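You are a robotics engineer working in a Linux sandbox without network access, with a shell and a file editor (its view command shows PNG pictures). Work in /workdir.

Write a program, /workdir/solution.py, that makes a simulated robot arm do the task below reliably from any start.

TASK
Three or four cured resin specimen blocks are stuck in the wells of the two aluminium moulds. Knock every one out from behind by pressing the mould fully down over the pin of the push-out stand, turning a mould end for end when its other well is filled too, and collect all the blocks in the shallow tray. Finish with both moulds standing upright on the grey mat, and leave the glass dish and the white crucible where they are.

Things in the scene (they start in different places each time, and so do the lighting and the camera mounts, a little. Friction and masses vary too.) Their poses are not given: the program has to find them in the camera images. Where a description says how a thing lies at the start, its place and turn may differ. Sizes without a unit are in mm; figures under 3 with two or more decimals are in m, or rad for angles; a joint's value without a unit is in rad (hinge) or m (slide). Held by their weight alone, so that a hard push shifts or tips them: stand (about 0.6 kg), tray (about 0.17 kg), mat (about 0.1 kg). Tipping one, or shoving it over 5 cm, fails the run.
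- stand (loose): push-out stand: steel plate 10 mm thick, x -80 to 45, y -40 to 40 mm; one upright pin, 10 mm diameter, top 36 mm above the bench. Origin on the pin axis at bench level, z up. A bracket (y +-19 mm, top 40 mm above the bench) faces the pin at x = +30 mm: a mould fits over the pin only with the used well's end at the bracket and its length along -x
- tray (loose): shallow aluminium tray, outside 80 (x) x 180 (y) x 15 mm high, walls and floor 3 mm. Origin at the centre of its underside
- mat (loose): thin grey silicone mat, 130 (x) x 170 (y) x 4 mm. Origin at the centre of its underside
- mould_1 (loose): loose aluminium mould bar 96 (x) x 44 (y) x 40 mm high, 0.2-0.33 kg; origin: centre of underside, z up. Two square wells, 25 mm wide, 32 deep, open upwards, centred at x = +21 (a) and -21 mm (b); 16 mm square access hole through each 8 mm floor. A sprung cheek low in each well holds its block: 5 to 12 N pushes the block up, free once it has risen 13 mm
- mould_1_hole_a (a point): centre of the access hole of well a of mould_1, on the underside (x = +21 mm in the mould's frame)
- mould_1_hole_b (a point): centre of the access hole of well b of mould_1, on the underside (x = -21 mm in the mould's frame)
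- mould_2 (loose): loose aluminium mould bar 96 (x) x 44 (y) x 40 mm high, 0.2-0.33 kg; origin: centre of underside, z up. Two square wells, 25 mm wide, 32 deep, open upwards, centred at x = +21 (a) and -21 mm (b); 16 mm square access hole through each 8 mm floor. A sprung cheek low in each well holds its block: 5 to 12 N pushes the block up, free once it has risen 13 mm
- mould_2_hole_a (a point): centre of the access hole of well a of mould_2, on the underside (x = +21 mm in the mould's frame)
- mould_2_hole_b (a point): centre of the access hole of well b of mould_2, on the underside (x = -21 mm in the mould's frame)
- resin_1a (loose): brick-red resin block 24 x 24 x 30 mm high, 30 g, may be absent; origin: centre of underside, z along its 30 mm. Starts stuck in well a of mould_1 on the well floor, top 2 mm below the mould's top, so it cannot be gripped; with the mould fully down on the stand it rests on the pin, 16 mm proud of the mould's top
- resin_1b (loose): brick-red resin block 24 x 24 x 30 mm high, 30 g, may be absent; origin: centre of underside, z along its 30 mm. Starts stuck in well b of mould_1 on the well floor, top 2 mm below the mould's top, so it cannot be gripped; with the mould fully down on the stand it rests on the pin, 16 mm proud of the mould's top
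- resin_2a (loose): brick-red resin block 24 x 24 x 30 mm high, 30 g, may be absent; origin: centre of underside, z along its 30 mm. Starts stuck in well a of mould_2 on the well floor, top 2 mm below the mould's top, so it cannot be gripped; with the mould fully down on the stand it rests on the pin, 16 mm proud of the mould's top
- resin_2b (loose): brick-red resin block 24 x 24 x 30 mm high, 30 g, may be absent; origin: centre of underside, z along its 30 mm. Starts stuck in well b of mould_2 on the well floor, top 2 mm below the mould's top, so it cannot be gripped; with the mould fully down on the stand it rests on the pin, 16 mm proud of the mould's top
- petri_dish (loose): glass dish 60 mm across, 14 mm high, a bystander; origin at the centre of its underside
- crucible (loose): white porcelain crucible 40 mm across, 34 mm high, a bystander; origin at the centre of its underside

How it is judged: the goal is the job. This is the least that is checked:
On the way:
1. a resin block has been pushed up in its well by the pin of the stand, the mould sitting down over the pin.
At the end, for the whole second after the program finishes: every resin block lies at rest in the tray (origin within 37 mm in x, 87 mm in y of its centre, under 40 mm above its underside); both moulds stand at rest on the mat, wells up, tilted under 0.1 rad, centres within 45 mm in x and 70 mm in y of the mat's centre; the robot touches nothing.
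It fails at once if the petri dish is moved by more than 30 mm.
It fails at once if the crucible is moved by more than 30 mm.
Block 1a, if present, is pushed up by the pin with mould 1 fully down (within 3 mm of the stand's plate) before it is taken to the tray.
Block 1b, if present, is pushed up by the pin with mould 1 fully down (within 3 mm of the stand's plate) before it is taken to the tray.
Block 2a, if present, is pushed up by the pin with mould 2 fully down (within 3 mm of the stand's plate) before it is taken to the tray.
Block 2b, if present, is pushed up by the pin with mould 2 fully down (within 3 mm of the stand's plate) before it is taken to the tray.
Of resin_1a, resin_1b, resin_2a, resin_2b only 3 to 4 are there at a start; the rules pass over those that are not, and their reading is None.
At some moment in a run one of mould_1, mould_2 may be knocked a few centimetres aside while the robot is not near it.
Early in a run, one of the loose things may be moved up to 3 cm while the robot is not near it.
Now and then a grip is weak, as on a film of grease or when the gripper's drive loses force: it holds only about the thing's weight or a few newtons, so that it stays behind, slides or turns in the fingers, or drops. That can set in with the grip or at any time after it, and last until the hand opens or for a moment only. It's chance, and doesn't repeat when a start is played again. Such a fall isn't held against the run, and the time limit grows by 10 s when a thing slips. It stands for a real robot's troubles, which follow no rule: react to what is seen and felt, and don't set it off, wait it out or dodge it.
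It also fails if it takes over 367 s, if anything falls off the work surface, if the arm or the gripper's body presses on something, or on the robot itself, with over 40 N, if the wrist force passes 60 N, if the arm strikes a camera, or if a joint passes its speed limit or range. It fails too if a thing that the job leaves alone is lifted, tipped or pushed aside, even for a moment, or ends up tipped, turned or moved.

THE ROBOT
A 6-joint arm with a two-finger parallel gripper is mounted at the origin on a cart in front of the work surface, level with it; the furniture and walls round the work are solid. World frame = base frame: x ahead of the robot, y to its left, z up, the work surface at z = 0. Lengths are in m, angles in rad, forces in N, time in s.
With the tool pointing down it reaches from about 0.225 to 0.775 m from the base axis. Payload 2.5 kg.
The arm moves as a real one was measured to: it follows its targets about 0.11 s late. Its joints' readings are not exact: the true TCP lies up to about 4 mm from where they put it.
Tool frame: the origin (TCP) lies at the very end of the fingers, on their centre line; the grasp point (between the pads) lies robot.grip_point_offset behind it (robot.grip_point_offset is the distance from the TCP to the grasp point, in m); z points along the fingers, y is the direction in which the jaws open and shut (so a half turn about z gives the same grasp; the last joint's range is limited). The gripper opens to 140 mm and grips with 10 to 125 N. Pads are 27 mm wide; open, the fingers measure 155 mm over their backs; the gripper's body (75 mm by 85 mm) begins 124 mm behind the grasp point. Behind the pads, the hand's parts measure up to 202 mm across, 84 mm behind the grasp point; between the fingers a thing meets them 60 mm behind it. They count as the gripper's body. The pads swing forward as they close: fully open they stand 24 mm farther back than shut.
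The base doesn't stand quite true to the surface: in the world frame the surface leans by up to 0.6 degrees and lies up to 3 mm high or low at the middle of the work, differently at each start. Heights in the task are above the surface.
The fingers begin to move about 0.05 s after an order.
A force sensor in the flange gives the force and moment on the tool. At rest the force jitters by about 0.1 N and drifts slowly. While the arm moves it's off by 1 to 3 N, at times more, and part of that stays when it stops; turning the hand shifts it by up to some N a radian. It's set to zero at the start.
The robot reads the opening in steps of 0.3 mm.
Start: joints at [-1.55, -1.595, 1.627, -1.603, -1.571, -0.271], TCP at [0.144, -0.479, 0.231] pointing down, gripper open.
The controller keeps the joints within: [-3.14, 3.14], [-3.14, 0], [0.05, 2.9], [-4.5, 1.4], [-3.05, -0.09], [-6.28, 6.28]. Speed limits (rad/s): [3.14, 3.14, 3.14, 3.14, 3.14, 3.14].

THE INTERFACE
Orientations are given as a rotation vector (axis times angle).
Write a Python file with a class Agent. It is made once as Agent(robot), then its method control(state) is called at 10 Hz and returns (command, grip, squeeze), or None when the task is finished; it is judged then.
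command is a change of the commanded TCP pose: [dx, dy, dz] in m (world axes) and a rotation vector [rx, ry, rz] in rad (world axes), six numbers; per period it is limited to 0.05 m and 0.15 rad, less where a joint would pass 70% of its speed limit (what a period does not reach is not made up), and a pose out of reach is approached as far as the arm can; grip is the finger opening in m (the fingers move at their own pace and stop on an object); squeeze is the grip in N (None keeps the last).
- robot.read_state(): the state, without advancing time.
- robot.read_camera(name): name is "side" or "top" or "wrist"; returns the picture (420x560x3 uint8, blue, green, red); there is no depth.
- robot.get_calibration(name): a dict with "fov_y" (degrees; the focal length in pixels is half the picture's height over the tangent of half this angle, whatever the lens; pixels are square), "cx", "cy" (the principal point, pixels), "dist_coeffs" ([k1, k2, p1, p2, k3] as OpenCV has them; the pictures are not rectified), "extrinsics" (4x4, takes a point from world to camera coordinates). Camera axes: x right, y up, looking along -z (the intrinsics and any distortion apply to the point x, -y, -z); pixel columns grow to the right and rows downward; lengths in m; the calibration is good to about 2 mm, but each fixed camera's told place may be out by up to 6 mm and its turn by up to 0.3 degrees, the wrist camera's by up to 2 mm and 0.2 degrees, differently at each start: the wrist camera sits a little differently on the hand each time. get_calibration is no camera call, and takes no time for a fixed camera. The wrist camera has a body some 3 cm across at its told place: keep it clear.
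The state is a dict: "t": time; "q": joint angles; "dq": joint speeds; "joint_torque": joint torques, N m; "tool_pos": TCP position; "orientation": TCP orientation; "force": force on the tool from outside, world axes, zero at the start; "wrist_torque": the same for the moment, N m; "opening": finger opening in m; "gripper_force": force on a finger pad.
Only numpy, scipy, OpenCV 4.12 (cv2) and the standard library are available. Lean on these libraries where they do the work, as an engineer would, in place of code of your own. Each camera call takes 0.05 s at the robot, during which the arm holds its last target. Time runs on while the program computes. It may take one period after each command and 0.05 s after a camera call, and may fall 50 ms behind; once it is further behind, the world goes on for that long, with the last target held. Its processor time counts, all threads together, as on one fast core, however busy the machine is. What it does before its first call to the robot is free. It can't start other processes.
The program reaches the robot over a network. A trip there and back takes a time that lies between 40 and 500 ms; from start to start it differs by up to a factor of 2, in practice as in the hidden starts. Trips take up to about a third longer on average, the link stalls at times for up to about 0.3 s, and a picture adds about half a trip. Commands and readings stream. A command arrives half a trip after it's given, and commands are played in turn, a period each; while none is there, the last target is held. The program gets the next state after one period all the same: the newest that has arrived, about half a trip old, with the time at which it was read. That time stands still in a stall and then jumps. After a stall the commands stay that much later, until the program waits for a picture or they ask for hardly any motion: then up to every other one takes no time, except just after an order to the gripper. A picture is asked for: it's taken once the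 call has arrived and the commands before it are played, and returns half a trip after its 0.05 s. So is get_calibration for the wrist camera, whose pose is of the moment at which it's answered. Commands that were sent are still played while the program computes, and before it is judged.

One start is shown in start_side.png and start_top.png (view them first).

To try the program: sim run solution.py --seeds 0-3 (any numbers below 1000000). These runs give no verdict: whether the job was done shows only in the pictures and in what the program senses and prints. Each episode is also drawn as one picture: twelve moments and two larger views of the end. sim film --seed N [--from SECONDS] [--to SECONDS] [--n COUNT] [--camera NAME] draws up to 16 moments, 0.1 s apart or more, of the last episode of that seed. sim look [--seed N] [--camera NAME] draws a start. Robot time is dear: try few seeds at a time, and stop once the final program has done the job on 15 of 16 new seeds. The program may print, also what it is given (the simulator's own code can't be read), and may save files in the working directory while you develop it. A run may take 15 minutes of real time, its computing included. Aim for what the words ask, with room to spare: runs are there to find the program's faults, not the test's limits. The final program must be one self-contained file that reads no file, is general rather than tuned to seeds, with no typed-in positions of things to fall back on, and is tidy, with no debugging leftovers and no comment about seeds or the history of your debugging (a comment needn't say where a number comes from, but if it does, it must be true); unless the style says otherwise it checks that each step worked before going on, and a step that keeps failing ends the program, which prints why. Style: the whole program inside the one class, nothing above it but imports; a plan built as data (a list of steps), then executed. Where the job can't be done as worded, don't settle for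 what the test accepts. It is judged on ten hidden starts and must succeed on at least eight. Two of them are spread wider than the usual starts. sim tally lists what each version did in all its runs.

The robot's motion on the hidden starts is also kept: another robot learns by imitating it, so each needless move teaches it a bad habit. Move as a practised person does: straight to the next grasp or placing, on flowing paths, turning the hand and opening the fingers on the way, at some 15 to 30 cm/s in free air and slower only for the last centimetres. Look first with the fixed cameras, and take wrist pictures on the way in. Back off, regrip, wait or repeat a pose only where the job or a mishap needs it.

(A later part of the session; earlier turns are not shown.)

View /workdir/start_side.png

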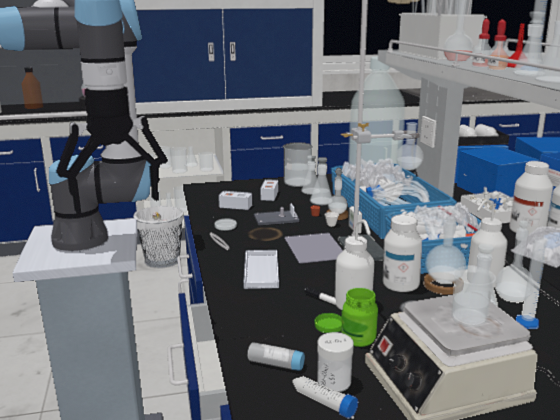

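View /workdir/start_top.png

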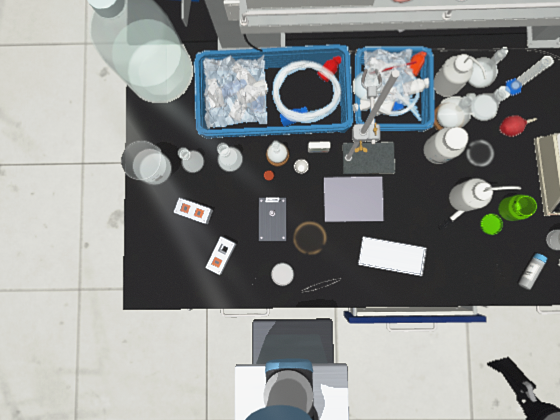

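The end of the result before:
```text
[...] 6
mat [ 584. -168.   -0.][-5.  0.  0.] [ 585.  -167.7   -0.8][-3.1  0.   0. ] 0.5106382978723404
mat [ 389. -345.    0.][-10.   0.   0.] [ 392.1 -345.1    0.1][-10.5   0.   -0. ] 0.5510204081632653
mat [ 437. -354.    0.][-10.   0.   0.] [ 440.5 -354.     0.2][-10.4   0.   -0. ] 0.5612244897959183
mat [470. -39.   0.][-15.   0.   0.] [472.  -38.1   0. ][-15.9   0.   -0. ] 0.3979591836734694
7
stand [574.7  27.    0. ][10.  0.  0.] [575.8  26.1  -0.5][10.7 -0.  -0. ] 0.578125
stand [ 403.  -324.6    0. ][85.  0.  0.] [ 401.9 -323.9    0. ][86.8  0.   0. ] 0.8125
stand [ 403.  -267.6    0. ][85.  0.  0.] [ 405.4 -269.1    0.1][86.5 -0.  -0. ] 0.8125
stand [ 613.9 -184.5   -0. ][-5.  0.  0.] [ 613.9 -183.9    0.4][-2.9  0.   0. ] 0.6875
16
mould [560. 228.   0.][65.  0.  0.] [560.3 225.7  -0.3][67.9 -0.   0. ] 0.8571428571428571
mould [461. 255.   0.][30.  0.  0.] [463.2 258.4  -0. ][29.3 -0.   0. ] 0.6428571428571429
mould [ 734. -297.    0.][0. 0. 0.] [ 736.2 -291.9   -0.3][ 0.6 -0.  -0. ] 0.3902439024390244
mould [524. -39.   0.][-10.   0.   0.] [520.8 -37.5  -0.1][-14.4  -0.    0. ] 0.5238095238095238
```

```bash
cd /workdir; cat > dev/t4.py <<'E'
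from off import *
a,v=load('35499',1)
for i,k,g in((1,'mould',a.frame((.377,.177,0),1.047)),(6,'mat',a.frame((.584,-.168,0),-.087)),(7,'stand',a.frame((.5747,.027,0),.174)),(16,'mould',a.frame((.461,.255,0),.52))):
  v=a.make_view('top',cv2.imread(f'pics/look_{i}.png'),a.calibration['top']['extrinsics'])
  for zs in(.003,.05):
    f=a.fit([v],k,g,(0.005, 0.005, zs, 0.1, 1e-4, 1e-4), (3, 2));m=a.match_edges(v,k,f.pose,2)
    print(k,pr(f.pose),f.support,f.bias);print(np.where(m.found,((a.project(v,a.apply(f.pose,m.points))-m.targets)*m.normals).sum(1),9))
E
python3 dev/t4.py
```

```text
mould [378.5 179.1  -0.1][60. -0.  0.] 0.6428571428571429 0.3423843567973031
[ 0.3  0.3  0.3  0.2  0.2  0.3  0.3  0.3  0.3  0.2  0.3  0.3  0.3  0.3  0.2 -0.6 -0.7 -0.7 -0.6 -0.6 -0.7 -0.7 -0.6 -0.6 -0.6 -0.7 -0.6 -0.6 -0.6 -0.7  0.2  0.3  0.3
  0.4  0.2  0.2  0.3  0.3  0.3  0.4  0.3  0.2]
mould [379.7 179.3 -10.5][60.  0.  0.] 0.7619047619047619 0.3595617945141387
[-0.4 -0.5 -0.4 -0.5 -0.6 -0.4 -0.4 -0.4 -0.5 -0.6 -0.5 -0.5 -0.4 -0.5 -0.5  0.3  0.2  0.3  0.3  0.3  0.2  0.2  0.3  0.3  0.3  0.2  0.3  0.3  0.3  0.2  0.3  0.4  0.4
  0.5  0.4  0.3  0.5  0.4  0.4  0.5  0.5  0.5]
mat [ 585.  -167.7   -0.8][-3.1  0.   0. ] 0.5106382978723404 0.0
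[-1.5 -1.5 -1.5 -1.5 -1.6 -1.5 -1.5 -1.4 -1.2 -1.4 -1.4 -1.4 -1.5 -1.2 -1.1 -1.2 -1.3 -1.3 -1.4 -1.4 -0.3 -0.1 -0.   0.   0.1  0.2  0.2  0.2 -0.1 -0.1 -0.2 -0.3 -0.4
 -0.3 -0.2 -0.1 -0.1 -0.1 -0.   0.  -0.  -0.2 -0.3 -0.3 -0.2 -0.1 -0.1 -0.1  0.   0.1  0.2  0.  -0.2 -0.1 -0.2 -0.3 -0.4 -0.3 -0.2 -0.1 -0.1  0.   0.1  0.1  0.1 -0.5
 -0.5 -0.8 -1.  -1.  -1.1 -1.1 -1.2 -1.3 -1.4 -1.4 -1.3 -0.9 -1.2 -1.1 -0.8 -0.9 -1.  -1.  -1.1 -1.2 -1.3 -1.4 -1.4 -1.3 -1.2 -1.2 -1.1 -0.8]
mat [ 586.1 -170.1  -36. ][-3.2 -0.  -0. ] 1.0 0.0
[-0.  -0.1 -0.1 -0.1 -0.1 -0.1 -0.1 -0.   0.1  0.   0.  -0.  -0.   0.1  0.3  0.2  0.2  0.1  0.  -0.  -0.2 -0.   0.   0.1  0.2  0.2  0.3  0.3 -0.  -0.1 -0.1 -0.2 -0.2
 -0.2 -0.2 -0.1 -0.   0.   0.1  0.2 -0.2 -0.1 -0.3 -0.2 -0.1 -0.1 -0.1  0.   0.1  0.2  0.2 -0.1 -0.1 -0.1 -0.2 -0.3 -0.3 -0.2 -0.1 -0.1  0.   0.1  0.2  0.2  0.1 -0.4
 -0.4  0.2  0.1  0.  -0.  -0.1 -0.2 -0.3 -0.3 -0.2 -0.   0.  -0.1 -0.   0.3  0.2  0.1  0.  -0.1 -0.2 -0.3 -0.3 -0.3 -0.3 -0.1 -0.2 -0.   0.3]
stand [575.8  26.1  -0.5][10.7 -0.  -0. ] 0.578125 0.0
[-0.9 -0.4 -0.  -0.5 -0.1 -0.1  0.2 -0.3  0.  -0.1 -0.1 -0.1 -0.2 -0.  -0.3 -0.  -0.3 -0.2 -1.4 -0.8 -1.7 -1.4 -0.7 -1.  -0.6 -0.9 -0.8 -0.8 -0.9 -0.6 -0.9 -0.4 -0.8
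 -0.7 -0.6 -0.9 -0.5 -0.8 -2.  -1.  -1.5  0.  -0.6 -0.  -0.2 -0.  -0.1 -0.1  0.  -0.2 -0.  -0.8  9.  -1.5 -1.2 -1.  -1.  -0.9 -1.2 -1.  -1.2 -1.1 -1.8 -2. ]
stand [576.3  25.6 -38.1][10.9 -0.   0. ] 0.8688524590163934 0.0
[-0.8 -0.3 -0.  -0.4 -0.1 -0.   0.2 -0.1  0.2 -0.1  0.1 -0.1 -0.  -0.  -0.1  0.1 -0.2 -0.1 -1.2 -0.9 -0.6  0.  -0.3  0.1 -0.2  0.  -0.1 -0.2  0.  -0.3  0.1 -0.2  0.2
 -0.1 -0.1  0.  -0.8 -0.8 -1.3  0.1 -0.5  0.  -0.1 -0.   0.  -0.1  0.1 -0.1  0.1 -0.9 -1.3 -0.4 -0.1  0.2  0.   0.3 -0.   0.2 -0.   0.  -0.  -1.2]
mould [463.2 258.4  -0. ][29.3 -0.   0. ] 0.6428571428571429 0.3439782644486642
[ 0.3  0.3  0.1  0.2  0.3  0.3  0.1  0.3  0.4  0.4  0.1  0.3  0.4  0.4  0.1 -1.6 -1.8 -1.8 -2.  -2.  -1.7 -1.8 -2.  -2.  -1.8 -1.9 -2.  -2.1 -1.8 -1.9  0.  -0.1 -0.2
  0.  -0.1 -0.   0.2  0.4  0.1  0.2  0.3 -0.2]
mould [463.3 258.6  -1.1][29.4 -0.   0. ] 0.6428571428571429 0.3410148883724027
[ 0.2  0.3  0.1  0.2  0.3  0.3  0.1  0.3  0.4  0.4  0.1  0.3  0.4  0.4  0.1 -1.6 -1.7 -1.8 -1.9 -2.  -1.6 -1.7 -1.9 -2.  -1.7 -1.9 -2.  -2.  -1.7 -1.8  0.1 -0.1 -0.1
  0.1 -0.1  0.   0.2  0.4  0.1  0.2  0.3 -0.2]
```

```bash
cd /workdir; cat > dev/edit1.py <<'E'
import re
s=open('solution.py').read()
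def method(name,new):
    global s
    m=re.search(r'    def '+name+r'\(.*?(?=\n    def |\n    @static|\n    # ---|\Z)',s,re.S)
    assert m,name
    s=s[:m.start()]+new.strip('\n')+'\n'+s[m.end():]
def rep(a,b):
    global s
    assert s.count(a)==1,(a,s.count(a))
    s=s.replace(a,b)

rep('''        self.stand = self.tray = self.mat = None
''','''        self.overview = self.stand = self.tray = self.mat = None
''')
rep('''        self.lost_block = None  # where a block left the hand
''','''        self.lost_block = None  # where a block left the hand
        self.searches = 0  # looks spent on the lost block
''')
method('make_plan','''
    def make_plan(self):
        """The steps that remain, each as (method, arguments...)."""
        if not self.moulds:
            return [("survey",)]
        plan = []
        if self.lost_block is not None:
            plan += [("fetch_block",), ("store_block",)]
        elif self.block_hang is not None:
            plan += [("store_block",)]
        for index, mould in sorted(enumerate(self.moulds), key=lambda item: (item[1] is not self.held, not item[1].begun)):
            grasp, press, park = ("grasp_mould", index), ("press_mould", index), ("park_mould", index)
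            steps = [grasp, press, ("take_block", index), ("store_block",)] * len(mould.stuck)
            if not mould.parked:
                steps += [grasp, park]
            if mould is self.held:
                steps = [("put_aside", index)] + steps if mould.astray else steps[1:]
            elif mould.pose[2, 2] < self.UPRIGHT:
                steps = [("grasp_fallen", index), ("put_aside", index)] + steps
            plan += steps
        return plan + [("inspect",)]
''')
rep('''    REACH = (0.225, 0.775)
''','''    REACH = (0.225, 0.775)
    UPRIGHT = np.cos(np.radians(35))  # a mould that leans further has fallen over
''')
method('survey','''
    def survey(self):
        """Find everything in the top camera's picture."""
        yield self.command(self.target)
        view = self.overview = self.top_view()
        found = {}
        for kind, count in (("tray", 1), ("mat", 1), ("stand", 1), ("mould", 2)):
            found[kind] = self.find_on_bench(view, kind)[:count]
            if len(found[kind]) < count:
                raise self.Mishap(f"the top camera does not show the {kind}")
            for pose in found[kind]:
                self.hide_box(view, kind, pose, margin=1)
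        (self.tray,), (self.mat,), (stand,) = found["tray"], found["mat"], found["stand"]
        shiny = [(x, y, 0.012) for x in (0.036, 0.040) for y in (-0.012, 0.0, 0.012)] + [(0, 0, self.PIN_TOP)]
        self.stand = max((stand, stand @ self.frame((-0.035, 0, 0), np.pi)),
                         key=lambda pose: self.look_up(view, view.grey, pose, shiny).mean())
        # astray: the mould has slipped or been shifted, and may lie any way up.
        self.moulds = [SimpleNamespace(pose=pose, stuck=self.filled_wells(view, pose), begun=False, parked=False, astray=False)
                       for pose in sorted(found["mould"], key=lambda pose: self.distance(pose, self.stand))]
        return True
''')
method('grasp_mould','''
    def grasp_mould(self, index):
        """Grip a mould across its width."""
        mould = self.moulds[index]
        yield from self.look_at_mould(mould)
        if mould.pose[2, 2] < self.UPRIGHT:
            raise self.Mishap("the mould has fallen over")
        yaw = self.nearest_yaw(self.yaw_of(mould.pose), np.pi)
        centred = mould.pose @ self.frame((0, 0, self.GRIP_HEIGHT), yaw - self.yaw_of(mould.pose))
        options = [(centred @ self.frame((shift, -self.jaw_offset, 0)), opening)
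                   for shift in (0, 0.012, -0.012, 0.026, -0.026) for opening in (self.MOULD_OPENING, 0.054)]
        width = yield from self.grip(options, self.obstacles(mould), self.CARRY_SQUEEZE, careful=mould.astray)
        if not 0.041 < width < 0.046:
            mould.astray = True
            yield from self.release(self.MOULD_OPENING)
            raise self.Mishap(f"the jaws shut to {width * 1000:.0f} mm, which is not a mould's width")
        seen = np.linalg.inv(self.hand()) @ mould.pose
        self.in_hand = self.frame((seen[0, 3], self.jaw_offset, seen[2, 3]), np.pi * (seen[0, 0] < 0))
        self.held, mould.begun, mould.astray = mould, True, False
        return True
''')
method('press_mould','''
    def press_mould(self, index):
        """Bring a filled well over the pin, press the mould down on the plate and let go."""
        mould = self.moulds[index]
        well = min(mould.stuck, key=lambda well: self.press_cost(mould, well, self.target[3], self.in_hand))
        over_pin = lambda height: self.carrying(self.stand @ self.frame((-self.WELL_X, 0, height), np.pi * (well < 0)))
        yield from self.travel(over_pin(self.CARRY_HEIGHT))
        yield from self.locate_stand(lambda: over_pin(self.CARRY_HEIGHT))
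        unloaded, seat = self.state["force"][2], over_pin(self.PLATE_TOP)
        self.squeeze = self.LIGHT_SQUEEZE
        yield from self.move((over_pin(0.049), self.NEAR), (self.raised(seat, 0.001), self.SLOW),
                             until=lambda: self.state["force"][2] - unloaded > self.SEAT_FORCE)
        firm = yield from self.feel_towards(self.raised(seat, -0.007), self.SEAT_FORCE, unloaded)
        shortfall = self.state["tool_pos"][2] - seat[2]
        self.note("seat", shortfall, firm)
        if firm and shortfall > 0.012:
            self.squeeze = self.CARRY_SQUEEZE
            raise self.Mishap("the mould jammed before it was down over the pin")
        mould.pose = self.level(self.hand() @ self.in_hand)
        yield from self.release(self.BLOCK_OPENING)
        if not firm or shortfall > 0.005:
            mould.astray = True
            raise self.Mishap("the mould slid in the fingers")
        mould.stuck.remove(well)
''')
method('take_block','''
    def take_block(self, index):
        """Slide the open fingers up the seated mould and grip the block that stands proud of it."""
        mould = self.moulds[index]
        well = 1 if mould.pose[:2, 0] @ self.stand[:2, 0] > 0 else -1
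        grasp = self.above(mould.pose @ self.frame((well * self.WELL_X, 0, 0)), self.MOULD_TOP + 0.003)
        yield from self.move((grasp, self.NEAR))
        width = yield from self.close(self.LIGHT_SQUEEZE)
        if not 0.020 < width < 0.028:
            mould.stuck.append(well)
            mould.astray = True
            yield from self.release(self.MOULD_OPENING)
            raise self.Mishap("no block stands proud of the mould")
        self.block_hang = self.PULLED_HANG
''')
rep('''    CARRY_HEIGHT = 0.060''','''    PULLED_HANG = 0.017  # how far a block pulled from its well reaches below the fingertips
    CARRY_HEIGHT = 0.060''')
method('store_block','''
    def store_block(self):
        """Set the block in the hand down in a free place in the tray."""
        room = lambda slot: min([0.036] + [np.hypot(*np.subtract(slot, taken)) for taken in self.stored])
        slot = max(self.TRAY_SLOTS, key=room)
        over_slot = lambda height: self.above(self.tray @ self.frame((*slot, 0)), height + self.block_hang)
        yield from self.travel(over_slot(self.CARRY_HEIGHT), clear=self.stand[2, 3] + 0.072 + self.block_hang)
        view = yield from self.wrist_view()
        self.tray = self.locate(view, "tray", self.tray)
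        yield from self.move((over_slot(0.045), self.NEAR), (over_slot(0.012), self.NEAR),
                             (over_slot(self.TRAY_FLOOR + 0.002), self.SLOW))
        yield from self.settle()
        self.note("store", self.state["force"], self.state["gripper_force"])
        yield from self.release(self.state["opening"] + 0.012)
        self.stored.append(slot)
''')
method('park_mould','''
    def park_mould(self, index):
        """Stand the empty mould on the mat, beside the other."""
        mould = self.moulds[index]
        yield from self.travel(self.raised(self.carrying(self.mat_place(mould)), self.CARRY_HEIGHT))
        view = yield from self.wrist_view()
        self.measure_held(view, exact=False)
        self.mat = self.locate(view, "mat", self.mat)
        for other in self.moulds:
            if other.parked:
                self.locate_mould(view, other)
        yield from self.set_down(mould, self.mat_place(mould), 0.002, 0.056)
        mould.parked = True
''')
method('inspect','''
    def inspect(self):
        """Lift the hand clear and check that both moulds stand well on the mat."""
        yield from self.move((self.raised(self.target, self.mat[2, 3] + 0.11 - self.target[2]), 1.5 * self.NEAR))
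        view = yield from self.wrist_view()
        for mould in self.moulds:
            mould.astray = not self.locate_mould(view, mould, least=0.45)
        offsets = [np.abs(self.apply(np.linalg.inv(self.mat), mould.pose[:3, 3])[:2]) for mould in self.moulds]
        self.note("final", *np.multiply(offsets, 1000))
        if any(mould.astray or x > 0.033 or y > 0.062 for mould, (x, y) in zip(self.moulds, offsets)):
            for mould, (x, y) in zip(self.moulds, offsets):
                mould.parked = not mould.astray and x <= 0.033 and 0.03 < y <= 0.062
            raise self.Mishap("a mould is out of place on the mat")

    # ---------------------------------------------------------------- steps that put a mishap right

    def fetch_block(self):
        """Find the block that slipped and grip it again, unless it fell well inside the tray."""
        guess = yield from self.search_block()
        yield from self.travel(self.above(guess, self.LOOK_HEIGHT, self.target[3]), self.MOULD_OPENING)
        view = yield from self.wrist_view()
        self.hide_known_blocks(view)
        block = self.block_in_well(view)
        depth = self.PULLED_HANG - 0.003
        if block is None:
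            fits = [fit for kind in ("block", "lying block") for fit in self.candidates(view, kind, guess, 0.025, 88)]
            best = max(fits, key=lambda fit: fit.score)
            self.note("block", best.score, best.pose)
            block, depth = self.level(best.pose) if best.support > 0.4 else guess, 0.0
            block[2, 3] = self.ground(block[:3, 3])
        x, y, _ = self.apply(np.linalg.inv(self.tray), block[:3, 3])
        if abs(x) < 0.018 and abs(y) < 0.068:
            self.stored.append((x, y))
            self.lost_block = None
            return True
        yaws = sorted((self.nearest_yaw(self.yaw_of(block) + turn, np.pi) for turn in (0, np.pi / 2)),
                      key=lambda yaw: abs(yaw - self.target[3]))
        options = [(self.frame(block[:3, 3] + (0, 0, height), yaw) @ self.frame((0, -self.jaw_offset, 0)), opening)
                   for height in ((0.004,) if depth else (0.009, 0.017)) for opening in (0.05, 0.038) for yaw in yaws]
        width = yield from self.grip(options, self.obstacles(), self.LIGHT_SQUEEZE, careful=True)
        if not 0.020 < width < 0.040:
            self.lost_block = block
            yield from self.release(self.MOULD_OPENING)
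            raise self.Mishap("the fingers missed the block")
        self.lost_block, self.block_hang = None, depth + self.state["tool_pos"][2] - block[2, 3]

    def grasp_fallen(self, index):
        """Grip a fallen mould by its ends, leaning towards its wells so that it can be rolled upright."""
        mould = self.moulds[index]
        along = self.frame(mould.pose[:3, 3], self.yaw_of(mould.pose), -np.arcsin(mould.pose[2, 0]))
        along[:3, 3] = self.apply(mould.pose, (0, 0, self.MOULD_TOP / 2))
        lean = -np.copysign(np.radians(33), mould.pose[:3, 2] @ along[:3, 1])
        quarter = self.nearest_yaw(self.yaw_of(along) + np.pi / 2, np.pi) - self.yaw_of(along)
        opening = 0.116
        grasp = along @ self.frame(roll=lean) @ self.frame((0, 0, -0.003 - self.pad_setback(0.096)), quarter)
        yield from self.travel(self.target_of(grasp @ self.frame((0, 0, 0.09)), self.target[3]), opening)
        width = yield from self.grip([(grasp, opening)], self.obstacles(mould), self.CARRY_SQUEEZE, careful=True)
        if not 0.09 < width < 0.10:
            mould.pose = self.level(mould.pose)
            yield from self.release(opening)
            raise self.Mishap(f"the jaws shut to {width * 1000:.0f} mm, which is not a mould's length")
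        self.held, self.in_hand = mould, np.linalg.inv(self.hand()) @ mould.pose

    def put_aside(self, index):
        """Stand a badly held mould on a free part of the bench, as near upright as the hand can turn it."""
        mould = self.moulds[index]
        spot = self.free_spot(mould)
        roll = np.arctan2(self.in_hand[2, 1], self.in_hand[2, 2])
        place = self.frame(spot, np.arctan2(spot[1], spot[0]), roll=roll - np.clip(roll, -0.8, 0.8))
        place = min((place, self.frame(spot, np.pi) @ self.frame(-spot) @ place),
                    key=lambda pose: abs(self.carrying(pose)[3] - self.target[3]))
        place[2, 3] += spot[2] - self.surface("mould", place)[:, 2].min()
        yield from self.travel(self.raised(self.carrying(place), 0.075), clear=self.target[2] + 0.06)
        opening = self.state["opening"] + 0.02
        yield from self.set_down(mould, place, 0.015, opening)
        hand = self.frame(self.target[:3], *self.target[3:])
        yield from self.move((self.target_of(hand @ self.frame((0, 0, 0.07)), self.target[3]), self.NEAR))

    # ---------------------------------------------------------------- gripping and setting down

    def grip(self, options, obstacles, squeeze, careful):
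        """Come down to the first of these (hand pose, opening) that leaves the fingers room; returns the width gripped."""
        grasp, self.opening = max(options, key=lambda option: min(self.finger_room(*option, obstacles), 0.004))
        backed_off = lambda distance: self.target_of(grasp @ self.frame((0, 0, distance)), self.target[3])
        if careful:
            yield from self.move((backed_off(0.06), self.NEAR), (backed_off(0.026), self.NEAR))
            yield from self.settle()
            yield from self.feel_towards(backed_off(0), 8.0)
        else:
            yield from self.move((backed_off(0.048), self.NEAR), (backed_off(0), self.NEAR))
        return (yield from self.close(squeeze))

    def set_down(self, mould, place, doubt, opening):
        """Lower the held mould until it is felt to stand, and let go. doubt: how far the height may be out."""
        unloaded, goal = self.state["force"][2], self.carrying(place)
        yield from self.move((self.raised(goal, 0.048), self.NEAR), (self.raised(goal, doubt + 0.010), self.NEAR),
                             (self.raised(goal, doubt), self.SLOW), squeeze=self.LIGHT_SQUEEZE)
        firm = yield from self.feel_towards(self.raised(goal, -doubt - 0.005), 5.0, unloaded)
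        self.note("park", self.state["tool_pos"][2] - goal[2], firm)
        mould.pose = self.level(place)
        yield from self.release(opening)
''')
rep(''', self.SLOW), squeeze=self.LIGHT_SQUEEZE)''',''', self.SLOW))''')
rep('''        unloaded, goal = self.state["force"][2], self.carrying(place)
''','''        unloaded, goal = self.state["force"][2], self.carrying(place)
        self.squeeze = self.LIGHT_SQUEEZE
''')
s=re.sub(r'    def choose_grasp\(.*?(?=    def )','',s,flags=re.S,count=1)
method('mat_place','''
    def mat_place(self, mould):
        """The pose for the held mould on the mat: the far half first, and with room for the fingers beside the other."""
        others = [other.pose for other in self.moulds if other is not mould and other.begun]
        side = -np.copysign(1, self.apply(np.linalg.inv(self.mat), (others + [self.stand])[0][:3, 3])[1])
        turn = self.mat_yaw() - self.yaw_of(self.mat)
        places = [self.mat @ self.frame((0.008 * np.cos(turn), side * y, self.MAT_TOP), turn + np.pi * (self.in_hand[0, 0] < 0))
                  for y in np.arange(self.MAT_SLOT_Y, 0.085, 0.004)]
        if not others:
            return places[0]
        points = self.surface("mould", others[0])
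        return max(places, key=lambda place: min(np.abs(self.apply(np.linalg.inv(place), points)[:, 1]).min(), 0.046))

    def free_spot(self, mould):
        """The place on the bench, well within reach, that is farthest from everything but this mould."""
        view = self.overview
        grid = np.stack(np.meshgrid(np.arange(0.2, 0.8, 0.01), np.arange(-0.6, 0.6, 0.01), [0.0]), -1).reshape(-1, 3)
        grey, unknown = (self.look_up(view, image, np.eye(4), grid) for image in (view.grey, view.free))
        clutter = grid[(grey > 1.7 * np.percentile(grey, 30)) & (unknown > 0)]
        taken = np.concatenate([clutter, self.obstacles(mould), self.surface("mat", self.mat)])
        spots = grid[(np.abs(np.linalg.norm(grid, axis=1) - np.mean(self.REACH)) < 0.07) & (np.abs(grid[:, 1]) < grid[:, 0] / 2)]
        return spots[KDTree(taken[:, :2]).query(spots[:, :2])[0].argmax()] + (0, 0, self.stand[2, 3])

    def ground(self, point):
        """The height of whatever lies under a point."""
        things = [("stand", self.stand, self.PLATE_TOP), ("mat", self.mat, self.MAT_TOP), ("tray", self.tray, self.TRAY_FLOOR)]
        things += [("mould", mould.pose, self.MOULD_TOP) for mould in self.moulds]
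        heights = []
        for kind, pose, top in things:
            (low, high), local = np.array(self.BOX[kind])[:, :2], self.apply(np.linalg.inv(pose), point)[:2]
            if np.all((low < local) & (local < high)):
                heights.append(pose[2, 3] + top)
        return max(heights, default=self.stand[2, 3])
''')
rep("from scipy.spatial.transform","from scipy.spatial import KDTree\nfrom scipy.spatial.transform")
method('travel','''
    def travel(self, goal, opening=None, clear=None):
        """Rise to the height clear (the goal's by default) and cross to the goal, turning and opening on the way."""
        start, clear = self.target, goal[2] if clear is None else clear
        legs = [(self.raised(start, clear - start[2]), self.NEAR)] if start[2] < clear - 0.003 else []

        def open_jaws():
            if opening and (self.opening == 0 or np.linalg.norm(self.target[:3] - start[:3]) > 0.04):
                self.opening = opening

        yield from self.move(*legs, (goal, self.FAST), until=open_jaws)
        self.opening = opening or self.opening
''')
rep("for _ in range(150):","for _ in range(300):")
method('settle','''
    def arrived(self):
        return np.linalg.norm(self.state["tool_pos"] - self.target[:3]) < 0.003

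    def settle(self):
        """Wait for the readings to show that the hand has arrived."""
        for _ in range(15):
            yield from self.check_hold()
            if self.arrived():
                return
            yield self.command(self.target)
''')
rep('''if width < start - 0.003 and (still''','''if self.arrived() and width < start - 0.003 and (still''')
method('release','''
    def release(self, opening):
        """Ease off any push and open the jaws."""
        self.held = self.block_hang = None
        push = self.state["tool_pos"][2] - self.target[2]
        if push > 0.001 and self.opening == 0:
            yield self.command(self.raised(self.target, push - 0.0005))
        self.opening = opening
        for _ in range(2):
            yield self.command(self.target)
''')
rep("mould.pose[2, 3], mould.dropped = self.stand[2, 3], True","mould.pose[2, 3], mould.astray = self.stand[2, 3], True")
rep("            self.lost_block = self.hand()\n","            self.lost_block, self.searches = self.hand(), 0\n")
method('find_on_bench','''
    def find_on_bench(self, view, kind):
        """Poses of the things of this kind within the arm's reach, best first."""
        near, far = self.REACH
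        poses = []
        for guess in self.search(view, kind, self.frame(((near + far) / 2, 0, 0)), ((far - near) / 2, 0.8 * far),
                                 np.radians(np.arange(-90, 90, 5)), count=6, step=0.003):
            fit = self.fit([view], kind, guess, (0.005, 0.005, 0.003, 0.1, 1e-4, 1e-4), (3, 2))
            in_view = self.look_up(view, view.free, fit.pose, [np.mean(self.BOX[kind], axis=0)])[0]
            if fit.support > 0.6 and in_view and all(self.distance(fit.pose, pose) > 0.04 for pose in poses):
                poses.append(self.level(fit.pose))
        return poses
''')
rep("key=lambda fit: fit.support)\n        self.note(kind,","key=lambda fit: fit.score)\n        self.note(kind,")
method('locate_mould','''
    def locate_mould(self, view, mould, least=0.6):
        """Update the pose of a mould that stands level from a wrist picture; returns whether its score reached least."""
        others = [other.pose for other in self.moulds if other is not mould and other is not self.held]
        fits = [fit for fit in self.candidates(view, "mould", mould.pose, 0.06, 60)
                if all(self.distance(fit.pose, pose) > 0.035 for pose in others)]
        best = max(fits, key=lambda fit: fit.score, default=None)
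        if best: self.note("mould", best.support, best.score, best.bias, best.pose)
        if best is None or best.score < least:
            return False
        mould.pose = self.level(best.pose)
        return True

    def look_at_mould(self, mould):
        """Go over a mould, measure how it lies and see which wells are filled."""
        hover = lambda: self.above(mould.pose, self.LOOK_HEIGHT + 0.025 * mould.astray, self.grasp_yaw(mould))
        yield from self.travel(hover(), self.MOULD_OPENING, None if mould.astray else self.stand[2, 3] + 0.07)
        view = yield from self.wrist_view()
        if not self.locate_mould(view, mould, least=1.0 if mould.astray else 0.6):
            mould.astray = True
            aside = np.copysign(0.085, -view.hand[:2, 1] @ (view.hand[:2, 3] - (np.mean(self.REACH), 0)))
            yield from self.move((self.target_of(view.hand @ self.frame((-0.04, aside, 0)), self.target[3]), self.FAST))
            second = yield from self.wrist_view()
            self.locate_astray([view, second], mould)
        if mould.pose[2, 2] > self.UPRIGHT:
            mould.stuck = self.filled_wells(view, mould.pose)

    def locate_astray(self, views, mould):
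        """Update the pose of a mould that may lie any way up, from pictures taken from two sides."""
        middle = self.frame((0, 0, self.MOULD_TOP / 2))
        turned = lambda pose, pitch, roll: pose @ middle @ self.frame(pitch=pitch, roll=roll) @ np.linalg.inv(middle)
        slack, fits = (0.01, 0.01, 0.01, 0.1, 0.15, 0.2), []
        for pitch, roll in np.radians(((0, 0), (0, 90), (16, 0), (-16, 0), (0, 22), (0, -22), (0, 45), (16, 90), (-16, 90))):
            guess = turned(self.level(mould.pose), pitch, roll)
            guess[2, 3] += self.stand[2, 3] + 0.005 - self.surface("mould", guess)[:, 2].min()
            for view in views:
                for pose in self.search(view, "mould", guess, (0.08, 0.08), np.radians(np.arange(-90, 90, 6))):
                    fits.append(self.fit(views, "mould", pose, slack, (9, 5, 2)))
        others = [other.pose for other in self.moulds if other is not mould]
        fits = sorted((fit for fit in fits if all(self.distance(fit.pose, pose) > 0.03 for pose in others)),
                      key=lambda fit: -fit.score)
        fits += [self.fit(views, "mould", turned(fit.pose, 0, quarter * np.pi / 2), slack) for fit in fits[:2] for quarter in range(4)]
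        best = max(fits, key=lambda fit: fit.score, default=None)
        if best: self.note("astray", best.support, best.score, best.pose)
        if best is None or best.support < 0.55:
            raise self.Mishap("the wrist camera does not show the mould")
        mould.pose = best.pose
''')
rep('''self.stand, 0.045, 24), key=lambda fit: fit.support)''','''self.stand, 0.045, 24), key=lambda fit: fit.score)''')
rep("            self.measure_held(view)\n","            self.measure_held(view, exact=True)\n")
method('measure_held','''
    def measure_held(self, view, exact):
        """Update the held mould's pose in the hand, and mask it in the view. Unless exact, a faint outline will do."""
        best = self.fit([view], "mould", view.hand @ self.in_hand, (0.003, 0.002, 0.002, 0.01, 0.01, 0.003))
        self.note("held", best.support, best.score, best.bias, np.linalg.inv(view.hand) @ best.pose)
        if best.score < 0.9:
            pads = self.frame((0, 0, 0.012))
            for drop, pitch in itertools.product((0, 0.007, 0.014, -0.012), np.radians((0, 8, -8, 18, -18, 30, -30))):
                guess = view.hand @ pads @ self.frame((0, 0, -drop), pitch=pitch) @ np.linalg.inv(pads) @ self.in_hand
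                fit = self.fit([view], "mould", guess, (0.006, 0.001, 0.006, 0.01, 0.1, 0.003), (8, 4, 2))
                if fit.score > best.score + 0.05:
                    best = fit
            self.note("held again", best.support, best.score, best.bias, np.linalg.inv(view.hand) @ best.pose)
        seen = best.score > (0.65 if exact else 0.4)
        if seen:
            self.in_hand = np.linalg.inv(view.hand) @ best.pose
        overlap = self.apply(self.in_hand, (0, 0, self.MOULD_TOP))[2]
        if not seen or self.in_hand[2, 2] < np.cos(np.radians(20)) or exact and overlap < 0.011:
            self.held.astray = True
            raise self.Mishap("the mould has shifted too far in the fingers")
        if exact:
            self.jaw_offset = self.in_hand[1, 3]
        self.hide_box(view, "mould", best.pose)

    def search_block(self):
        """The rough pose of the lost block. Each fruitless look moves the next one elsewhere."""
        yaw = self.target[3]
        place, back = ((self.lost_block, 0.03), (self.lost_block, 0.12), (self.tray, 0.03), (self.stand, 0.03))[self.searches % 4]
        place = self.frame((*place[:2, 3], self.stand[2, 3]), yaw) @ self.frame((-back, 0, 0))
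        yield from self.travel(self.above(place, 0.12, yaw), self.MOULD_OPENING)
        view = yield from self.wrist_view()
        for mould in self.moulds:
            self.locate_mould(view, mould, least=0.8)
        places = self.loose_blocks(view) or self.loose_blocks(self.top_view())
        if not places:
            self.searches += 1
            raise self.Mishap("the block that slipped is not in sight")
        return min(places, key=lambda pose: self.distance(pose, self.lost_block))

    def hide_known_blocks(self, view):
        for mould in self.moulds:
            for well in mould.stuck:
                self.hide_box(view, "block", mould.pose @ self.frame((well * self.WELL_X, 0, 0.008)), margin=3)
        for slot in self.stored:
            self.hide_box(view, "block", self.tray @ self.frame((*slot, self.TRAY_FLOOR)), margin=3)

    def loose_blocks(self, view):
        """Rough poses of the patches of resin, within reach, that no block already accounted for explains."""
        self.hide_known_blocks(view)
        blue, green, red = cv2.split(view.colour)
        resin = (view.red > 85) & (green - blue > 0.2 * (red - blue)) & (green - blue < 0.7 * (red - blue)) & (view.free > 0)
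        _, _, stats, centres = cv2.connectedComponentsWithStats(cv2.morphologyEx(resin.astype(np.uint8), cv2.MORPH_OPEN, None))
        poses = []
        for (*_, width, height, area), centre in zip(stats[1:], centres[1:]):
            ray = np.linalg.solve(view.matrix[:, :3], (*centre, 1))
            at_height = lambda z: view.eye + ray * (z - view.eye[2]) / ray[2]
            point = at_height(self.ground(at_height(self.stand[2, 3] + 0.04)) + 0.02)
            point[2] = self.ground(point)
            side = np.linalg.norm(np.diff(self.project(view, [point, point + (0, 0.024, 0)]), axis=0))
            if 0.25 < area / side ** 2 < 4 and area > 0.35 * width * height and self.distance(self.frame(point), self.lost_block) < 0.25:
                poses.append(self.frame(point))
        self.note("loose", *poses)
        return poses

    def block_in_well(self, view):
        """The pose of a well's mouth if the lost block still stands in that well, else None."""
        for mould in self.moulds:
            for well in set(self.filled_wells(view, mould.pose)) - set(mould.stuck):
                mouth = mould.pose @ self.frame((well * self.WELL_X, 0, self.MOULD_TOP))
                fit = self.fit([view], "block", mouth @ self.frame((0, 0, -0.014)), (0.002, 0.002, 0.003, 0.02, 0.01, 0.01))
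                self.note("in well", fit.support, np.linalg.inv(mouth) @ fit.pose)
                if fit.support > 0.5 and self.distance(fit.pose, mouth) < 0.005:
                    return mouth
        return None
''')
rep('''        return SimpleNamespace(colour=colour, grey=(blue + green + red) / 3, free=free,
''','''        return SimpleNamespace(colour=colour, grey=(blue + green + red) / 3, free=free,
                               tolerance=0.8 if name == "wrist" else 1.6,
''')
method('edges','''
    def edges(self, view, kind, pose, spacing):
        """A thing's visible edges: (points in its own frame, normal in the picture towards the bright side, on outline).

        Besides its outline, a mould has inner edges: those between its faces, and the rims of its wells and holes.
        """
        ends = np.array(self.BOX[kind])
        eye = self.apply(np.linalg.inv(pose), view.eye)
        facing = np.array([eye < ends[0], eye > ends[1]], int)
        in_picture = lambda points: self.project(view, self.apply(pose, points))
        lines = []
        for along, i, j in itertools.product(range(3), (0, 1), (0, 1)):
            u, v = (along + 1) % 3, (along + 2) % 3
            line = ends.copy()
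            line[:, u], line[:, v] = ends[i, u], ends[j, v]
            if facing[i, u] + facing[j, v] == 1:
                lines.append((line, ends.mean(0), True))
            elif facing[i, u] and facing[j, v] and kind == "mould":
                lines.append((line, ends.mean(0), False))
        for face, half in ((0, 0.008), (1, 0.0125)):
            for x in (self.WELL_X, -self.WELL_X) if kind == "mould" and facing[face, 2] else ():
                centre = np.array([x, 0, ends[face, 2]])
                rim = centre + half * np.array([(1, 1, 0), (1, -1, 0), (-1, -1, 0), (-1, 1, 0), (1, 1, 0)])
                lines += [(rim[k:k + 2], rim[k] + rim[k + 1] - centre, False) for k in range(4)]
        hull = cv2.convexHull(in_picture(list(itertools.product(*ends.T))).astype(np.float32))
        found = []
        for line, bright, outer in lines:
            a, b, towards = in_picture([*line, bright])
            length = np.linalg.norm(b - a)
            count = int((length - 3) / spacing)
            if count > 0 and (outer or cv2.pointPolygonTest(hull, tuple((a + b) / 2), True) > 3.5):
                normal = np.array([a[1] - b[1], b[0] - a[0]]) / length
                share = (1.5 + (length - 3) * (np.arange(count) + 0.5) / count) / length
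                found.append((line[0] + share[:, None] * (line[1] - line[0]), np.copysign(1, normal @ (towards - a)) * normal, outer))
        return found
''')
a=s.index("            for points, (nx, ny), outer in self.edges(plan"); b=s.index("            total /= samples")
s=s[:a]+'''            for points, normal, _ in self.edges(plan, kind, pose, 4):
                nx, ny = map(float, normal)
                across = gx * nx + gy * ny
                match = np.clip(np.abs(across) - 1.5 * np.abs(gx * ny - gy * nx), 0, 1)
                match[across < 0] *= self.reversed_weight(kind)
                match[hidden] = 0.3
                offsets = self.project(plan, self.apply(pose, points)) - self.project(plan, middle)
                for col, row in np.clip(np.rint(offsets).astype(int) + margin, 0, 2 * margin):
                    total += match[row:row + rows, col:col + cols]
                samples += len(points)
'''+s[b:]
rep('''    def search(self, view''','''    @staticmethod
    def reversed_weight(kind):
        """What an edge counts for if it is bright on the wrong side, as a shaded mould's is on a sunlit mat."""
        return 0.5 if kind == "mould" else 0.0

    def search(self, view''')
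a=s.index("        rise[~outer] = np.abs"); b=s.index("        around = np.clip")
s=s[:a]+'''        worth = np.where(rise > 0, 1.0, self.reversed_weight(kind))
        rise = np.abs(rise)
        contrast = rise / (profile[:, 8:] + profile[:, :-8] + 20)
        peak = (rise >= np.roll(rise, 1, 1)) & (rise >= np.roll(rise, -1, 1)) & (np.abs(offsets) <= reach)
        peak &= contrast > (0.025 if kind == "mould" else 0.05)
        merit = peak * worth * np.minimum(contrast, 0.3) * np.exp(-0.5 * (offsets / reach) ** 2)
'''+s[b:]
rep("found=peak.any(1)[free])","found=merit.any(1)[free])")
rep("pose=guess, support=0.0, crease=0.0,","pose=guess, support=0.0, score=0.0,")
rep("on_edge = found & (np.abs(errors(x)) < 0.8)","on_edge = found & (np.abs(errors(x)) < views[0].tolerance)\n        support = on_edge[outer].mean()")
rep('''support=on_edge[outer].mean(), bias=glare(x),
                               crease=on_edge[~outer].sum() / max((~outer).sum(), 1),''','''support=support, bias=glare(x),
                               score=support + (on_edge[~outer] - 0.3).sum() / max(outer.sum(), 150 * len(views)),''')
rep('''        Returns the pose, the shares of its unhidden outline (support) and inner edges (crease) that lie on edges in
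        the pictures, and how uncertain its place is (spread). Glare makes a bright thing's outline look wider; that
        margin is fitted along with the pose.''','''        Returns the pose, the share of its unhidden outline that lies on edges in the pictures (support), that share
        plus the evidence of its inner edges (score), and how uncertain its place is (spread). Glare makes a mould's
        outline look wider; that margin is fitted along with the pose.''')
rep("damped(errors(x)[found])","damped(errors(x)[found]) * np.where(outer, 1, 0.5)[found]")
method('above','''
    def above(self, pose, height, yaw=None):
        """The target for the upright hand with its jaws centred over a pose; by default in line with it."""
        yaw = self.nearest_yaw(self.yaw_of(pose), np.pi) if yaw is None else yaw
        return self.target_of(self.frame(pose[:3, 3] + (0, 0, height), yaw) @ self.frame((0, -self.jaw_offset, 0)), yaw)
''')
open('solution.py','w').write(s)
E
python3 dev/edit1.py && python3 dev/t3.py
```

```text
1 0.94 S  525   22    8 T  395 -352   -4 M  586 -245    2 (' 379  179   60', [1]) (' 598  283   55', [1, -1]) 243
2 0.90 S  562  -61   12 T  406 -321   -1 M  622 -241    1 (' 591  211   43', [1, -1]) (' 519  309  -76', [1, -1]) 122
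3 0.91 S  494 -107  -39 T  423 -276  -10 M  560 -308   -4 (' 543  212  -35', [-1]) (' 409  249  -19', [1, -1]) 139
4 0.91 S  534  -82  -20 T  416 -402   -5 M  563 -308   -6 (' 620  199  -69', [1, -1]) (' 485  247   53', [1, -1]) 143
5 0.92 S  513   61    2 T  379 -372   -7 M  556 -211    0 (' 566  202  -85', [-1]) (' 443  429   45', [1, -1]) 258
6 0.91 S  499    4  -16 T  416 -354  -11 M  585 -168   -3 (' 407  254  -82', [-1]) (' 276 -225  -91', []) 497
7 Mishap('the top camera does not show the mould')
8 0.89 S  582   49    5 T  408 -308   11 M  616 -210   -2 (' 628  179  -54', [-1]) (' 535  434  -67', [1, -1]) 271
11 0.89 S  501  -25   -8 T  454 -266   -2 M  579 -212   -1 (' 563  276  -68', [1, -1]) (' 404  267   80', [-1]) 159
12 0.89 S  612   53   20 T  443 -281    8 M  577 -143   -7 (' 516  152  -72', [1, -1]) (' 447  318    4', [-1]) 180
13 0.82 S  554  107    6 T  494 -253    8 M  602  -99   -1 (' 554  311   83', [1, -1]) (' 515  418   10', [-1]) 114
14 0.87 S  543  -19    3 T  399 -355   -1 M  572 -253    2 (' 580   78    3', [1]) (' 516  231  -45', [1, -1]) 166
15 0.87 S  559  -16   22 T  440 -231    1 M  579 -204   -1 (' 622  165   73', [-1]) (' 538  417   69', [1, -1]) 266
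16 0.79 S  523  -55  -15 T  409 -396    9 M  606 -226   -2 (' 562  231   68', [1, -1]) (' 466  254   29', [1, -1]) 99
17 0.86 S  528   36   16 T  355 -353    5 M  588 -228   -4 (' 561  224   14', [-1]) (' 415  220   -5', [1, -1]) 146
18 0.80 S  474  -60  -38 T  396 -409   -4 M  601 -217    3 (' 564  103  -69', [-1]) (' 397  433   -2', [1, -1]) 370
19 0.88 S  514   65   19 T  456 -251    7 M  577 -280    1 (' 382  259   25', [-1]) (' 281 -230  -91', []) 499
20 0.80 S  550   42    1 T  415 -353    7 M  610 -290    4 (' 631  238  -82', [1, -1]) (' 488  370    5', [1]) 195
21 0.87 S  571   42  -10 T  444 -321    1 M  597 -254    3 (' 609  250    6', [1, -1]) (' 422  302   57', [1]) 194
22 0.83 S  523   10  -31 T  400 -348    1 M  557 -203   -1 (' 618  268  -66', [1]) (' 484  380   66', [1, -1]) 175
23 0.82 S  509   -3  -18 T  402 -374   11 M  571 -188   -2 (' 614  152   20', [-1]) (' 463  258   63', [1, -1]) 184
24 0.84 S  479   81   43 T  404 -329   -9 M  563 -198   -3 (' 578  163   65', [1, -1]) (' 424  309   28', [1]) 212
25 0.86 S  489   86    5 T  368 -346    6 M  521 -341   -6 (' 594  181   85', [-1]) (' 412  222  -85', [1, -1]) 187
26 0.88 S  493   -2   24 T  407 -304    4 M  568 -159    2 (' 458  177  -84', [1]) (' 545  327   50', [1, -1]) 173
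27 0.83 S  486  -21  -12 T  385 -364  -12 M  568 -278   -2 (' 409  243   53', [1, -1]) (' 589  240  -48', [1, -1]) 180
28 0.81 S  495   23   11 T  434 -343    4 M  557 -170    3 (' 537  311   78', [1, -1]) (' 413  314  -43', [1]) 124
29 0.84 S  513   74    5 T  399 -294   -8 M  595 -237   -3 (' 575  344  -36', [1, -1]) (' 403  396  -23', [1, -1]) 180
30 0.87 S  523   43  -13 T  434 -345   -9 M  607 -143   -6 (' 594  293  -79', [1, -1]) (' 506  413   77', [1]) 148
31 0.86 S  548  -53   -9 T  397 -285   -9 M  597 -262    3 (' 617  256  -52', [1, -1]) (' 474  353  -42', [1, -1]) 173
32 0.90 S  489  -86    1 T  364 -331   -4 M  562 -329    0 (' 569  268  -75', [-1]) (' 439  293  -26', [1, -1]) 133
33 0.87 S  559 -124   -6 T  424 -370  -11 M  580 -326   -1 (' 606  150  -64', [1, -1]) (' 428  231  -43', [1, -1]) 196
34 0.90 S  532    8   26 T  400 -269    1 M  574 -281    2 (' 609  148   69', [1, -1]) (' 455  350  -64', [-1]) 254
35 0.90 S  465   94   48 T  396 -306  -10 M  542 -118    1 (' 536  253   -6', [1, -1]) (' 415  441  -16', [1, -1]) 223
36 0.87 S  496  -69  -11 T  389 -412    0 M  551 -266   -6 (' 371  211  -27', [1, -1]) (' 585  265   84', [-1]) 221
37 0.80 S  470    4  -14 T  438 -333   10 M  619 -206    3 (' 573  116   61', [1, -1]) (' 411  386  -19', [-1]) 315
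38 0.79 S  493  -77    8 T  389 -297   -5 M  538 -269   -4 (' 543  167   80', [1, -1]) (' 453  216   77', [1, -1]) 103
39 0.83 S  448   15   10 T  399 -285    8 M  537 -150   -2 (' 487  139   23', [1, -1]) (' 371  336  -80', [1, -1]) 228
40 0.93 S  483  -69    5 T  363 -296  -12 M  551 -272    1 (' 574  205  -64', [1, -1]) (' 452  371   75', [1, -1]) 206
41 0.87 S  467  -11   12 T  392 -311   -1 M  582 -240   -6 (' 527  262  -61', [1, -1]) (' 407  298   51', [1, -1]) 125
42 0.90 S  491  -71  -24 T  415 -422   -8 M  607 -288   -1 (' 579  240  -79', [-1]) (' 444  258   82', [1, -1]) 136
```

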